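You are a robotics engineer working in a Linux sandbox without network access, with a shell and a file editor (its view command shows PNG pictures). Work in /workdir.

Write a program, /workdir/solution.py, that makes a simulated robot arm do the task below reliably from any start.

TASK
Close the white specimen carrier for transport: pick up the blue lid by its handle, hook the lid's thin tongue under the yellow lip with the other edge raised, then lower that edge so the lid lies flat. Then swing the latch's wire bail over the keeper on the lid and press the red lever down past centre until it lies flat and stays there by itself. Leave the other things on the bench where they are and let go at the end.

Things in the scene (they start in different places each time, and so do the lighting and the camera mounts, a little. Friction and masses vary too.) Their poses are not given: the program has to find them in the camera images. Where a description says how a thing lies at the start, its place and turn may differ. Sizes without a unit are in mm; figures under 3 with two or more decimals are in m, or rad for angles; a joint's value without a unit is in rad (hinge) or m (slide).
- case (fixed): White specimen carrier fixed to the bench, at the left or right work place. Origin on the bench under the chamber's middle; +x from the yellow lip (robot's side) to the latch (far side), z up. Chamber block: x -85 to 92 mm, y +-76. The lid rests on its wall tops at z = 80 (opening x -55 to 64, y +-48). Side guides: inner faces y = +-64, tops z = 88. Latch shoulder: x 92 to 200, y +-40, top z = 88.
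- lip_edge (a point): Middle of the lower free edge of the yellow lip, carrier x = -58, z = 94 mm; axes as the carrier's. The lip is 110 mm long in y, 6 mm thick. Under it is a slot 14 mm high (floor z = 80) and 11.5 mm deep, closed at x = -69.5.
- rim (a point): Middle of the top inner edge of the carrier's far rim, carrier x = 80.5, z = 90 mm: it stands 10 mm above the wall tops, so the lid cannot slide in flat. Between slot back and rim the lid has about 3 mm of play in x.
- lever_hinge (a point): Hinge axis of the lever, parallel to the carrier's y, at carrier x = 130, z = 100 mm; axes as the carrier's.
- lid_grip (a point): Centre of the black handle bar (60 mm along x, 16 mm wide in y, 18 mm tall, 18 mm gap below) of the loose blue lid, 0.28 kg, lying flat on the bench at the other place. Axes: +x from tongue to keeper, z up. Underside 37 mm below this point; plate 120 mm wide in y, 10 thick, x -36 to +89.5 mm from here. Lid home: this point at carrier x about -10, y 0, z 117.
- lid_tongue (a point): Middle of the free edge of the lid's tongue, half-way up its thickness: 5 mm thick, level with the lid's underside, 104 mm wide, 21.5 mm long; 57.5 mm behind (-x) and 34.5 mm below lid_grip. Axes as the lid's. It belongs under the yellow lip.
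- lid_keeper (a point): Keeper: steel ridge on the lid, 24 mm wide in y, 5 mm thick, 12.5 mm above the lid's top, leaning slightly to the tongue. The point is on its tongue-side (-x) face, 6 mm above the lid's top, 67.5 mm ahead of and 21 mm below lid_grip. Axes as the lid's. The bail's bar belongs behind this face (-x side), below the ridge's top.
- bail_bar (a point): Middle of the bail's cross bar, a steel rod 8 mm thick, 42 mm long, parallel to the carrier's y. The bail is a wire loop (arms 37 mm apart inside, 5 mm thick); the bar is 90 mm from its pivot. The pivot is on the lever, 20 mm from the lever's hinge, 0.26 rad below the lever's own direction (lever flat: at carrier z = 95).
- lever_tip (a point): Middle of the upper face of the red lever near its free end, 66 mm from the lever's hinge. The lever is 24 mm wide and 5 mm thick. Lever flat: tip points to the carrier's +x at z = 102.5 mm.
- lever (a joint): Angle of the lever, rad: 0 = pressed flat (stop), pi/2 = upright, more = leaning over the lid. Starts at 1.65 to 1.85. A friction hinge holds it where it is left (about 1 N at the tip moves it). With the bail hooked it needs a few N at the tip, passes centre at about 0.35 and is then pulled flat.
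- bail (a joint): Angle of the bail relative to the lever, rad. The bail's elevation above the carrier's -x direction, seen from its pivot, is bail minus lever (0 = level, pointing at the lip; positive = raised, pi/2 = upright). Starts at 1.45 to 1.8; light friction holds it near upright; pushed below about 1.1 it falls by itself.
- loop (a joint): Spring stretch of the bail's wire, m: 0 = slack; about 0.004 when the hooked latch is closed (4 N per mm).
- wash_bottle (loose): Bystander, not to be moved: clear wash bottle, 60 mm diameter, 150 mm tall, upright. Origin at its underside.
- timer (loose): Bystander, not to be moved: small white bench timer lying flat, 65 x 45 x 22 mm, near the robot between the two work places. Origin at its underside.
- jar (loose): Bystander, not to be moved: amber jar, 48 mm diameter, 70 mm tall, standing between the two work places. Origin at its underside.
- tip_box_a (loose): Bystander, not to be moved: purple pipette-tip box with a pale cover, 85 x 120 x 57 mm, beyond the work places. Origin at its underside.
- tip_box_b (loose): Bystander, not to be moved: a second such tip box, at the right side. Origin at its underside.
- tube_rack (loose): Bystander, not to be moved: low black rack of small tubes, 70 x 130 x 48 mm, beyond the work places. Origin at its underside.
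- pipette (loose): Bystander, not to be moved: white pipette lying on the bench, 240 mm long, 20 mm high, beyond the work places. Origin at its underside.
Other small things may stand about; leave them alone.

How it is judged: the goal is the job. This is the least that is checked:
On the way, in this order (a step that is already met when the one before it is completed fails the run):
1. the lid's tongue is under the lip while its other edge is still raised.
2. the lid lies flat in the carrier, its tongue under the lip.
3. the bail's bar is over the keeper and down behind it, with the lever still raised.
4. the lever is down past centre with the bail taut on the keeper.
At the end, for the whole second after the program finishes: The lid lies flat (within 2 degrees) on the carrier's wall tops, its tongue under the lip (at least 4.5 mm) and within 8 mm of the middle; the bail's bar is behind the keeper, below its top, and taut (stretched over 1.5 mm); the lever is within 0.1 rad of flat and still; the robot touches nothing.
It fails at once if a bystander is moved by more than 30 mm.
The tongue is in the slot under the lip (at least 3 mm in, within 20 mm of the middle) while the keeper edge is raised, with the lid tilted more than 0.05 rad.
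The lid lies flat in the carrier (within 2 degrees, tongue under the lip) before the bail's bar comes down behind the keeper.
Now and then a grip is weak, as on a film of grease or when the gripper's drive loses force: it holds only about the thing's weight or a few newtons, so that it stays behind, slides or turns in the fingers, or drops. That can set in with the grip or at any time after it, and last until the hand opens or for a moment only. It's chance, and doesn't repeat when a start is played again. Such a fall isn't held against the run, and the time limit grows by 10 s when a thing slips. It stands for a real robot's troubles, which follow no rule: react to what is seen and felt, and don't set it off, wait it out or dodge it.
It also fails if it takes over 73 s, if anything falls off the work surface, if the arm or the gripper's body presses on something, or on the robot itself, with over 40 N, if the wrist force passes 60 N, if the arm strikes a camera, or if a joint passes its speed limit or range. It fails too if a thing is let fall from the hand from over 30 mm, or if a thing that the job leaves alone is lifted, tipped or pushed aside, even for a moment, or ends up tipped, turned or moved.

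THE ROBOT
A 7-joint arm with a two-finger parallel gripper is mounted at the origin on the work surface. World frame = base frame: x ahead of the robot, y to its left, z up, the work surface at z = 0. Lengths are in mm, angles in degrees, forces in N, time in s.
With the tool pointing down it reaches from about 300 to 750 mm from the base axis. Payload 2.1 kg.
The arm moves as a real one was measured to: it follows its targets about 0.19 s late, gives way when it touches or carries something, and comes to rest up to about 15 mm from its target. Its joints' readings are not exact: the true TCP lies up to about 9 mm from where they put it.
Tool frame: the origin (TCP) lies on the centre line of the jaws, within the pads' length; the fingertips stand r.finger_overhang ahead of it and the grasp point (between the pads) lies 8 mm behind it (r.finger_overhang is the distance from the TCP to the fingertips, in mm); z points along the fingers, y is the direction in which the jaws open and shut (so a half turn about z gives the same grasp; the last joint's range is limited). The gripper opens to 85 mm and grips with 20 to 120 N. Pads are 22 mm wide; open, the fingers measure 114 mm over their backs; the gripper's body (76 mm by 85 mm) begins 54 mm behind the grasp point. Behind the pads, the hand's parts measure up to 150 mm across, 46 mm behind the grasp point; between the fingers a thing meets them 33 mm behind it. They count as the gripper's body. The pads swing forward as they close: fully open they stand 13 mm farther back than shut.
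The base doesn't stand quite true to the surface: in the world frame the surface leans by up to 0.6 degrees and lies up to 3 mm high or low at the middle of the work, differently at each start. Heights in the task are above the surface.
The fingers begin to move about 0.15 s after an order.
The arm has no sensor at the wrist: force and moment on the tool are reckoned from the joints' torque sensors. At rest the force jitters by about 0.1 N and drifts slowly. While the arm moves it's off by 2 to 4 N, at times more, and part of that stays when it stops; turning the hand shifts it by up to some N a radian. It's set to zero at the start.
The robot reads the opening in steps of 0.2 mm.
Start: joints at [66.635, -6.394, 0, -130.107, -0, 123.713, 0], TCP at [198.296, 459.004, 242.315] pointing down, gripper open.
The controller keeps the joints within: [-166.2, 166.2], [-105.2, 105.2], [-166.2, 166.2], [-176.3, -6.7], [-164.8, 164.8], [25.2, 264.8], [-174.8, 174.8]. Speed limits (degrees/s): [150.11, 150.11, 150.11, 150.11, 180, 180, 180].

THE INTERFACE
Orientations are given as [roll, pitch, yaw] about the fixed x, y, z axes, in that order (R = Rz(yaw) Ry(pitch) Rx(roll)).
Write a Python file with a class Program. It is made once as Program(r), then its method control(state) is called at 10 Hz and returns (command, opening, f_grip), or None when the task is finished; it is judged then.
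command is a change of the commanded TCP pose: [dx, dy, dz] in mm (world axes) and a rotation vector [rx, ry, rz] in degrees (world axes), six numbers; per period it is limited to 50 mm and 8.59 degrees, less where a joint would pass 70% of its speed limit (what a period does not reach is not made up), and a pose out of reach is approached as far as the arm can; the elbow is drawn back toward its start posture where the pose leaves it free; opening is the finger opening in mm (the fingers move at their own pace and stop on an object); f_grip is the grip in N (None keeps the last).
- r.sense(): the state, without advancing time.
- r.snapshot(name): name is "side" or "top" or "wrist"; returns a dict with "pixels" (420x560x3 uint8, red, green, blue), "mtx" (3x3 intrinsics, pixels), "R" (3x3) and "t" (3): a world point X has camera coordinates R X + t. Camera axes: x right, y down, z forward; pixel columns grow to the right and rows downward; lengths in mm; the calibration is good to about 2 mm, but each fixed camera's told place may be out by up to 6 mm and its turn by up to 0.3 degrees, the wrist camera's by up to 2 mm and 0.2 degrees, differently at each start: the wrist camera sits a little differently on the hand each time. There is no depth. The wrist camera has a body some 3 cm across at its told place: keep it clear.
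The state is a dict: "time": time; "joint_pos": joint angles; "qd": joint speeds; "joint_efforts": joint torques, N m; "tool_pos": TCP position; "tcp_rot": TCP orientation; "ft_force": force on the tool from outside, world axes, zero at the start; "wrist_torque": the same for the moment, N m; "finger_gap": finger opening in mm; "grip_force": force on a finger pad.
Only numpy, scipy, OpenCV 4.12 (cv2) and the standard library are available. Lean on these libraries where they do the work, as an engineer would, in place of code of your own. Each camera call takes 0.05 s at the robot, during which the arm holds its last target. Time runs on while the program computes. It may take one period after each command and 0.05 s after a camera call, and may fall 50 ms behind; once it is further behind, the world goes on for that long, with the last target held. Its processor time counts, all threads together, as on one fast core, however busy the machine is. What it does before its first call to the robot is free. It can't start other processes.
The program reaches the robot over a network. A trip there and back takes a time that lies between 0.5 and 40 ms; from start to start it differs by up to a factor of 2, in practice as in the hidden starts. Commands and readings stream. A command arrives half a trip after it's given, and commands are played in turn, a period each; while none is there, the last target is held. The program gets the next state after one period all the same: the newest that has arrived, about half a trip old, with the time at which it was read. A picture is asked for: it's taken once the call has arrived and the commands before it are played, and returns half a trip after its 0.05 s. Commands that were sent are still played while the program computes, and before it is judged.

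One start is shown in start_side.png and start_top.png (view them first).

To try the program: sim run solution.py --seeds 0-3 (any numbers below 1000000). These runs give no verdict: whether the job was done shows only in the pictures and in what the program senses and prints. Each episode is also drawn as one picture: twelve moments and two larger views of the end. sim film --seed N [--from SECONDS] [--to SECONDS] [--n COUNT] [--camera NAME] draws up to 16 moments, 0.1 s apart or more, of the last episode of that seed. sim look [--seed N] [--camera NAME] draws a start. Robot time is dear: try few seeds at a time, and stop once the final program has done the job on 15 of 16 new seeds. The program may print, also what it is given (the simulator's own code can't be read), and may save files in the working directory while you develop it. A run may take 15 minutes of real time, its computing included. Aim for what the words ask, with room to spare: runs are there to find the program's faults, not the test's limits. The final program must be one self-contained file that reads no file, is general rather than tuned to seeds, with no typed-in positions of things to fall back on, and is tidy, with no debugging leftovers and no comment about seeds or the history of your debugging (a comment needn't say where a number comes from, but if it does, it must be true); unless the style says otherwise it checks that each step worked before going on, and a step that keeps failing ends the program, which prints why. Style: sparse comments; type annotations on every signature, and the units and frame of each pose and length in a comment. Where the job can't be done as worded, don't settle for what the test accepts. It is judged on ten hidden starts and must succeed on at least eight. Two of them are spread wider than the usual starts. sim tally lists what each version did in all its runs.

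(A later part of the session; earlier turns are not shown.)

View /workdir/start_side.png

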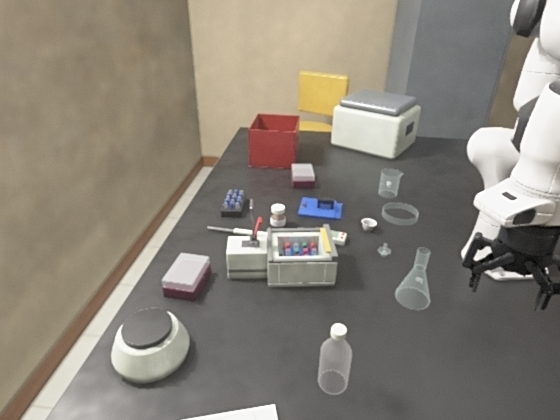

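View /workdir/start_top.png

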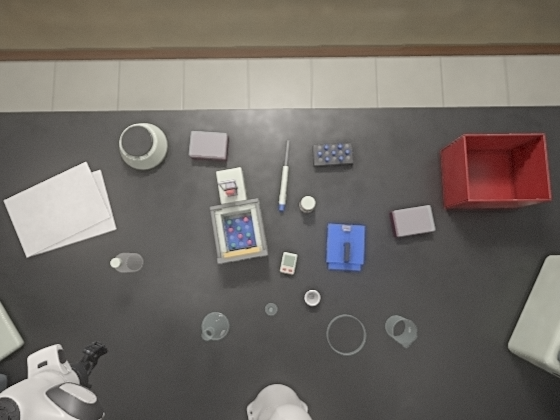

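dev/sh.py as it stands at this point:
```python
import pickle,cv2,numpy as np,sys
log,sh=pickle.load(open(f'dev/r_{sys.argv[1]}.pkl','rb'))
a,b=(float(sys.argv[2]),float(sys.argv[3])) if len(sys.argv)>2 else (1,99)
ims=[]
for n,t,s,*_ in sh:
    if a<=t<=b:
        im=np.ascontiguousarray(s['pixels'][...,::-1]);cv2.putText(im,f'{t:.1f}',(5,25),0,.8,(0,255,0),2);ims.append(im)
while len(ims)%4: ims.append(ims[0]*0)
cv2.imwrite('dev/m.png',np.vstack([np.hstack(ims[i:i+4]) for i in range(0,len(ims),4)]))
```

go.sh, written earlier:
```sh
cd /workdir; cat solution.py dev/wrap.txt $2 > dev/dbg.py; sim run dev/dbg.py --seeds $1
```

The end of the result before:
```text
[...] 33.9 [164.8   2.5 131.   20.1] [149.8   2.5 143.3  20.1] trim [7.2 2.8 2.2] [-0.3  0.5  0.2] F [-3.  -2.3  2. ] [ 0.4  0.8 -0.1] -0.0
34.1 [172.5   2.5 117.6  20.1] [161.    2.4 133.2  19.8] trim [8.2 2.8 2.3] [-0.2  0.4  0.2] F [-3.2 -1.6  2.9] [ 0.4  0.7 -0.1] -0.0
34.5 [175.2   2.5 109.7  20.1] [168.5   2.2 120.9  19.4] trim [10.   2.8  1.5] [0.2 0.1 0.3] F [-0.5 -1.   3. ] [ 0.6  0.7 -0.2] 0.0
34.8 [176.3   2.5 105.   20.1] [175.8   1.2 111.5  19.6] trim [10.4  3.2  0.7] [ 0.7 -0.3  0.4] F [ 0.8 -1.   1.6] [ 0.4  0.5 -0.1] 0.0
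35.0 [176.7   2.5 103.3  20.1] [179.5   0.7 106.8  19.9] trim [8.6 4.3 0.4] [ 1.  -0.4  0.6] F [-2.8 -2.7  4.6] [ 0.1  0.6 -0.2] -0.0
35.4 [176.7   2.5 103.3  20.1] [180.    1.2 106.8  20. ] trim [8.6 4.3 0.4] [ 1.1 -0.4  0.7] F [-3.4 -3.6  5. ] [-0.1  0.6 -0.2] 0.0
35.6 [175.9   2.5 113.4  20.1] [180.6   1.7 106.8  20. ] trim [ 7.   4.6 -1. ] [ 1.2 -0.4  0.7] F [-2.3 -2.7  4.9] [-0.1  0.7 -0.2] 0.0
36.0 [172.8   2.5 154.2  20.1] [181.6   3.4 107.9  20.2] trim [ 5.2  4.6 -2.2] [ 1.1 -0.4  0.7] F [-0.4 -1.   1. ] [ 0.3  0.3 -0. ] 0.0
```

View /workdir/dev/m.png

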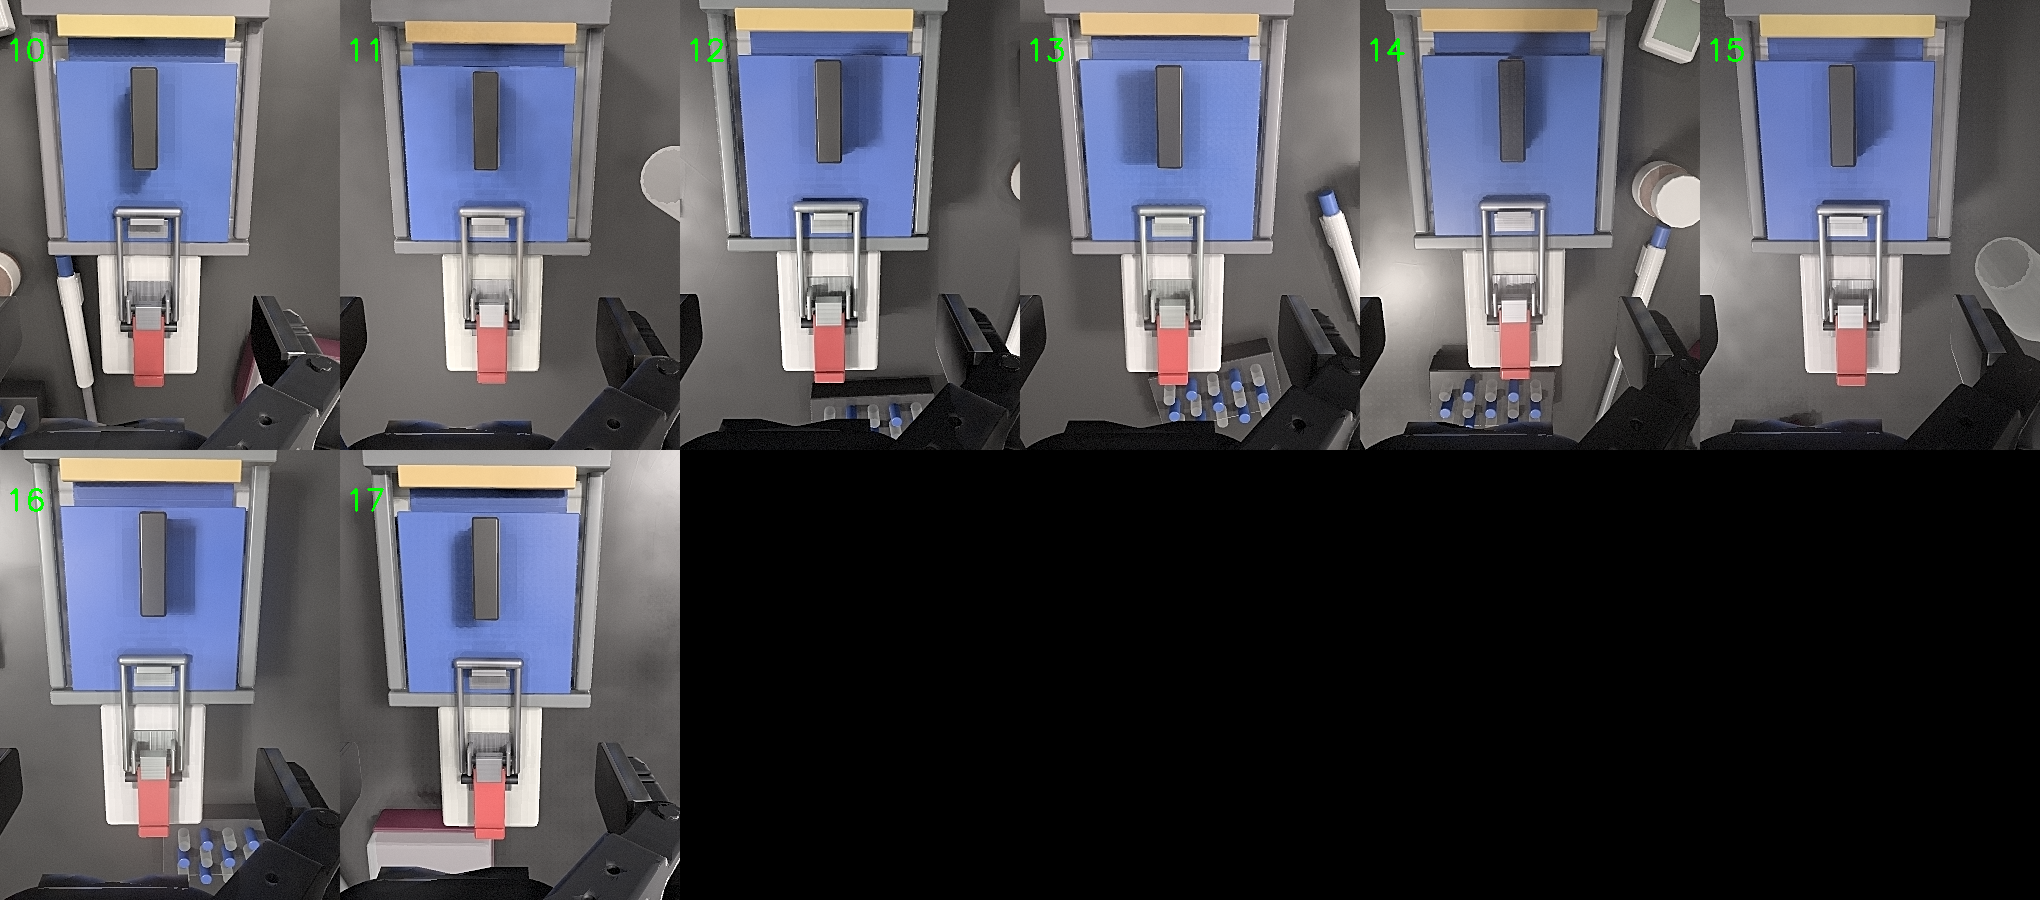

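```bash
cd /workdir; sim film --seed 8 --from 12 --to 24 --n 12 --camera wrist; cat > dev/inj2.txt <<'E'

_B2 = Program
class Program(_B2):
    _arm=None; _done=False; _o=15.2
    def __init__(self, r):
        super().__init__(r)
        for i,c in enumerate(eval(open('/workdir/dev/cases.txt').read())):
            try: _os.mkdir(f'/workdir/dev/lock_{i}'); self._case=c; break
            except FileExistsError: pass
        print('CASE', self._case)
        f=getattr(self,self._case[0])
        def g(*a):
            if self._arm is None: self._arm=self.state['time']
            return f(*a)
        setattr(self,self._case[0],g)
    def control(self, st):
        out=super().control(st)
        if out is not None and self._arm is not None and not self._done and st['time']>self._arm+self._case[1]:
            if out[1]>20: self._done=True; print('weak end',st['time']); return out
            if st['grip_force']>self._case[2]: self._o+=0.02 if st['grip_force']<12 else 0.05
            print(f"w{st['grip_force']:.1f}",end=' ')
            return out[0], self._o, 20
        return out
E
rm -rf dev/lock_*; echo "[('lift',0.0,2.0),('carry',0.5,2.0),('carry',2.5,2.5)]" > dev/cases.txt; bash dev/go.sh 18-20 dev/inj2.txt | grep -v " carrier " | cut -c1-260
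```

```text
picture: /workdir/pics/part_0_8.png
seed 18: ran (25.99 s, 0.89 s of it while the program computed)
  peaks (forces smoothed over 0.04 s; joint_speed as a share of its limit): {'wrist_N': 17.33, 'joint_speed': 0.32}
  printed:
    CASE ('lift', 0.0, 2.0)
    ID 14022.64
    5.8 lid [501.5 129.6  38.7] [-0.  -0.1  3.5] 0 F [ 0.3  0.7 -0.7] gap 85.1 0
    7.3 closer [498.9 132.4  38.3] [-0.1 -0.5  3.7] 0.83 F [0.5 0.1 0.9] gap 56.1 0
    10.0 held [-2.  -0.2 -0.4] [ 0.2  0.3 -0.1] 0.93 F [0.1 0.5 2.5] gap 14.3 91
    w91.4 w91.4 w43.3 w32.5 w30.2 w27.9 10.7 held [-1.9 -0.3 -0.3] [ 0.2  0.3 -0.2] 0.97 F [ 1.4  1.5 -4.3] gap 15.5 26
    w25.6 w22.9 w20.9 w18.6 w16.3 w13.9 w11.6 w9.3 w8.2 w7.3 w6.3 w5.4 w4.5 12.1 held [-1.8 -0.3 -0.2] [ 0.2  0.4 -0.2] 0.97 F [ 1.4  0.  -4. ] gap 15.9 4
    w3.6 w2.5 w1.6 w0.8 w0.0 w0.0 w0.0 w0.0 w0.0 w0.0 w0.0 w0.0 w0.0 w0.0 w0.0 w0.0 w0.0 w0.0 w0.0 w0.0 w0.0 w0.0 w0.0 w0.0 w0.0 14.7 held [-10.8  -0.3 -17.2] [  0.2 -15.7   0.3] 0.32 F [ 1.8  0.6 -0.2] gap 15.9 0
    Trying again: the lid is not seen in the hand.
    w0.0 w0.0 w0.0 w0.0 w0.0 w0.0 w0.0 w0.0 w0.0 w0.0 w0.0 w0.0 w0.0 w0.0 w0.0 w0.0 w0.0 w0.0 w0.0 w0.0 w0.0 w0.0 w0.0 w0.0 w0.0 w0.0 w0.0 w0.0 w0.0 w0.0 w0.0 w0.0 w0.0 w0.0 w0.0 w10.9 w5.1 w2.2 weak end 18.775
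    Stopped: the lid cannot be found lying handle up.
seed 19: ran (56.67 s, 0.86 s of it while the program computed)
  peaks (forces smoothed over 0.04 s; joint_speed as a share of its limit): {'wrist_N': 12.42, 'joint_speed': 0.36}
  printed:
    CASE ('carry', 2.5, 2.5)
    ID 14022.75
    5.8 lid [507.9 199.5  36.4] [ 0.  -0.1  1.6] 0 F [ 0.1 -1.7 -0.6] gap 85.1 0
    7.3 closer [505.2 202.1  36.1] [ 0.1 -0.4  2. ] 0.83 F [ 0.6 -0.5 -0.5] gap 56.1 0
    10.0 held [-2.  -1.5 -0.3] [ 0.   0.5 -0. ] 0.88 F [-0.2  0.6 -0.1] gap 14.5 90
    10.8 held [-1.6 -1.5 -0.5] [ 0.1  0.9 -0.2] 0.88 F [-0.2  1.  -5.1] gap 14.5 90
    12.1 held [-1.6 -1.6 -0.4] [ 0.1  0.9 -0.2] 0.95 F [ 0.9  0.5 -3.4] gap 14.5 90
    14.7 held [-2.3 -1.5 -0. ] [ 0.1 -0.1 -0.2] 0.89 F [-0.8 -0.4 -3.7] gap 14.5 90
    w89.7 w89.7 w44.5 w34.1 w31.7 w29.3 w26.8 w24.4 w22.0 w19.5 w17.1 15.9 held [-1.9 -1.4  0.2] [ 0.   0.5 -0.1] 0.89 F [ 0.2  0.7 -3.5] gap 15.7 15
    15.9 toe [-49.7  -4.1 104.9] [ -0.2 -11.2   0.1] 0 F [ 0.2  0.7 -3.5] gap 15.7 15
    w14.7 w11.9 w9.8 w8.6 w7.6 w6.7 w5.7 w4.7 w3.8 w2.8 w1.8 w0.9 w2.1 w2.3 17.4 held [ -6.3  -1.8 -10.9] [-0.   9.3  0.2] 0.89 F [ 0.5  0.2 -1.9] gap 15.9 2
    17.4 toe [-54.1  -2.   80.6] [-0.2 -3.2 -0.1] 0 F [ 0.5  0.2 -1.9] gap 15.9 2
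    w2.4 w2.6 w2.5 w2.1 w2.0 w2.2 w1.3 w1.4 w1.4 w1.4 w1.0 w0.3 19.1 toe [-52.5  -0.2  84. ] [  0.1 -12.    0.1] 0 F [ 0.6  0.2 -1.3] gap 15.9 0
    w0.0 w0.0 w0.0 w0.0 w0.0 w0.0 w0.0 w0.0 w0.0 w0.0 w0.1 w0.1 w0.1 w0.1 w0.1 w0.2 w0.2 w0.2 20.9 toe [-75.    0.3  81.8] [ -0.1 -12.1   0. ] 0 F [ 2.4 -0.4 -1. ] gap 15.9 0
    w0.2 w0.2 w0.2 w0.1 w0.1 w0.2 w0.4 w0.3 w0.3 w0.3 w0.5 w0.6 w0.8 w0.9 w0.8 w0.6 w0.5 w0.8 w1.8 w2.6 w3.2 w3.2 w2.9 w2.6 w2.2 w1.8 w1.7 23.6 toe [-80.    1.   80.4] [ 0.1 -0.1 -0. ] 0 F [-0.7  0.5  2.5] gap 16.1 2
    w1.7 w1.6 w1.6 w1.5 weak end 24.0
    26.4 lid [ 448.9 -262.9  117.4] [  0.2  -4.8 -10.7] 0 F [ 0.9 -0.3 -1.7] gap 85.1 0
    27.9 closer [ 450.  -260.7  117.7] [  0.2  -4.8 -10.4] 0.77 F [0.4 0.3 0.3] gap 56.1 0
    30.5 hooked held [ 0.6 -1.9  0.3] [ 0.1  1.1 -0.1] 1.0 F [ 0.6  0.4 -0.2] gap 14.5 89
    32.1 toe [-53.3   0.3  83.7] [ -0.  -12.3   0.1] 0 F [4.2 0.1 1.6] gap 14.5 89
    34.0 toe [-55.3   0.4  85. ] [ -0.3 -13.    0.1] 0 F [13.2 -2.  -1.5] gap 14.5 89
    Trying again: the tongue stopped short of the slot's back.
    36.5 toe [-53.3   1.   83.6] [  0.2 -11.5  -0.1] 0 F [ 0.9 -1.   2.5] gap 14.5 89
    38.5 toe [-67.1   0.2  84.1] [  0.  -12.1  -0.2] 0 F [6.  1.9 3.2] gap 14.5 89
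    41.2 toe [-68.3  -0.3  82.7] [ 0.1 -0.   0.1] 0 F [ 4.4 -0.   8.5] gap 14.5 90
    bar 45.5
    bar 59.5 lever 0.05
    Stopped: the lid has left its seat.
seed 20: ran (63.93 s, 2.24 s of it while the program computed)
  peaks (forces smoothed over 0.04 s; joint_speed as a share of its limit): {'wrist_N': 9.86, 'joint_speed': 0.47}
  printed:
    CASE ('carry', 0.5, 2.0)
    ID 14022.74
    6.1 lid [564.  122.6  37.4] [-0.1 -0.1 22.4] 0 F [2.3 0.4 0.1] gap 85.1 0
    7.6 closer [561.1 125.5  36.2] [-0.1 -0.3 22.7] 0.79 F [ 2.3 -0.3 -0.6] gap 56.1 0
    10.3 held [-1.  -1.   0.1] [0.2 0.9 0. ] 1.0 F [2.4 0.2 0.5] gap 15.9 11
    11.1 held [ -4.9  -1.1 -11.2] [0.3 1.  0.2] 0.93 F [ 0.9 -0.5 -0.4] gap 15.7 9
    Trying again: the lid slips in the fingers.
    15.4 lid [568.7 119.7  39. ] [ 0.1  1.8 22.5] 0 F [ 1.6 -0.   0.3] gap 85.1 0
    16.9 closer [566.2 121.6  39.1] [-0.   1.6 22.8] 0.63 F [ 2.1 -0.1 -0.2] gap 56.1 0
    19.6 held [-1.7 -1.1 -3.1] [-0.1 -1.2  0. ] 0.95 F [2.6 0.7 1.4] gap 14.3 90
    20.4 held [-1.9 -0.9 -3.2] [-0.1 -1.6  0.2] 1.0 F [ 2.3  0.1 -2.3] gap 14.3 89
    21.8 held [-1.9 -1.  -3.3] [-0.  -1.5  0.1] 0.92 F [ 2.3  0.5 -3. ] gap 14.3 89
    w89.3 w89.3 w41.9 w31.1 w29.0 w26.9 w24.8 w22.8 w20.8 w18.9 w17.0 w15.3 w13.6 w11.9 w10.4 w9.7 w9.1 w8.6 w8.0 w7.5 w7.0 24.4 held [-1.7 -0.1 -3.4] [ 0.  -1.   0.2] 0.91 F [ 2.4 -0.6 -2.2] gap 15.9 5
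    w5.3 w1.6 w0.0 w0.0 w0.0 w0.0 w0.0 w0.0 w0.0 w0.0 w0.0 25.6 held [-10.9  -1.9 -29.4] [-0.4 19.3 -0.1] 1.0 F [ 3.  -0.8  0.6] gap 15.9 0
    25.6 toe [-70.9  -3.  102.4] [ 0.5  8.9 -0. ] 0 F [ 3.  -0.8  0.6] gap 15.9 0
    w0.0 w0.0 w0.0 w0.0 w0.0 w0.0 w0.0 w0.0 w0.0 w0.0 w0.0 w0.0 w0.0 27.4 held [-24.4  -1.2 -21.3] [-1.8 40.7 -1.4] 0.64 F [ 2.2 -0.7  1.8] gap 15.9 0
    Trying again: the lid is not seen in the hand.
    w0.0 w0.0 w0.0 w0.0 w0.0 w0.0 w0.0 w0.0 w0.0 w0.0 w0.0 w7.6 w3.1 w0.6 weak end 29.2417
    32.0 lid [ 399.2 -347.3  130.9] [-1.4  8.8  0.5] 0 F [ 3.4 -0.6  0.8] gap 85.1 0
    33.7 closer [ 399.3 -345.8  130.6] [-1.3  8.6  0.8] 0.81 F [ 3.9 -2.   0.6] gap 56.1 0
    36.2 held [ 1.  -0.2 -0.9] [0.2 0.  0.3] 0.99 F [5.1 0.5 0.7] gap 14.5 91
    37.0 held [ 0.8 -0.2 -0.9] [ 0.2 -0.1  0.3] 0.95 F [ 3.8  2.8 -3.3] gap 14.5 90
    37.8 held [ 0.6 -0.2 -0.8] [ 0.1 -0.3  0.4] 0.96 F [ 3.   0.5 -2.2] gap 14.5 90
    39.3 held [-1.9 -0.3 -0.7] [ 0.1 -0.4  0.3] 0.88 F [ 2.3 -2.1 -1.2] gap 14.5 90
    40.8 held [-5.8 -0.4 -0.7] [ 0.1 -0.1  0.3] 0.81 F [ 3.4 -0.6 -1. ] gap 14.5 90
    40.8 toe [-59.3  -0.  107.6] [ -0.  -11.8  -0.1] 0 F [ 3.4 -0.6 -1. ] gap 14.5 90
    42.2 held [ 0.2 -0.2 -0.9] [ 0.  -0.4  0.2] 0.95 F [ 2.3 -2.1 -1.7] gap 14.5 90
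    42.2 toe [-40.3  -0.1  85.4] [  0.1 -12.2  -0.3] 0 F [ 2.3 -2.1 -1.7] gap 14.5 90
    43.5 toe [-39.5   0.9  84.3] [  0.1 -12.2  -0. ] 0 F [ 2.4 -1.7 -1.4] gap 14.5 90
    45.8 toe [-68.   -0.8  81.3] [ -0.2 -12.6   0. ] 0 F [ 7.5 -1.2 -1.4] gap 14.5 90
    48.5 toe [-68.6  -0.1  80.1] [ 0.1 -0.1  0. ] 0 F [ 4.8 -1.9  2. ] gap 14.5 91
    bar 47.0
    bar 58.0 lever 0.0
seed 18 drawn, picture: /workdir/pics/film_30_18.png
seed 19 drawn, picture: /workdir/pics/film_30_19.png
seed 20 drawn, picture: /workdir/pics/film_30_20.png
3 run
```

```bash
cd /workdir; python3 dev/sh.py 14022.64 12 30; cp dev/m.png dev/m18.png; python3 dev/sh.py 14022.75 17 60; cp dev/m.png dev/m19.png;  python3 dev/sh.py 14022.74 10 43; cp dev/m.png dev/m20.png; sim tally | tail -2
```

View /workdir/dev/m18.png

View /workdir/dev/m19.png

View /workdir/dev/m20.png

View /workdir/pics/part_0_8.png

```text
version 7, dev/dbg.py: 3 runs, on seeds 18-20; peak wrist force 17 N, highest fall 106 mm, largest shift of a thing to be left alone 0 mm
The program as it stands hasn't run.
```

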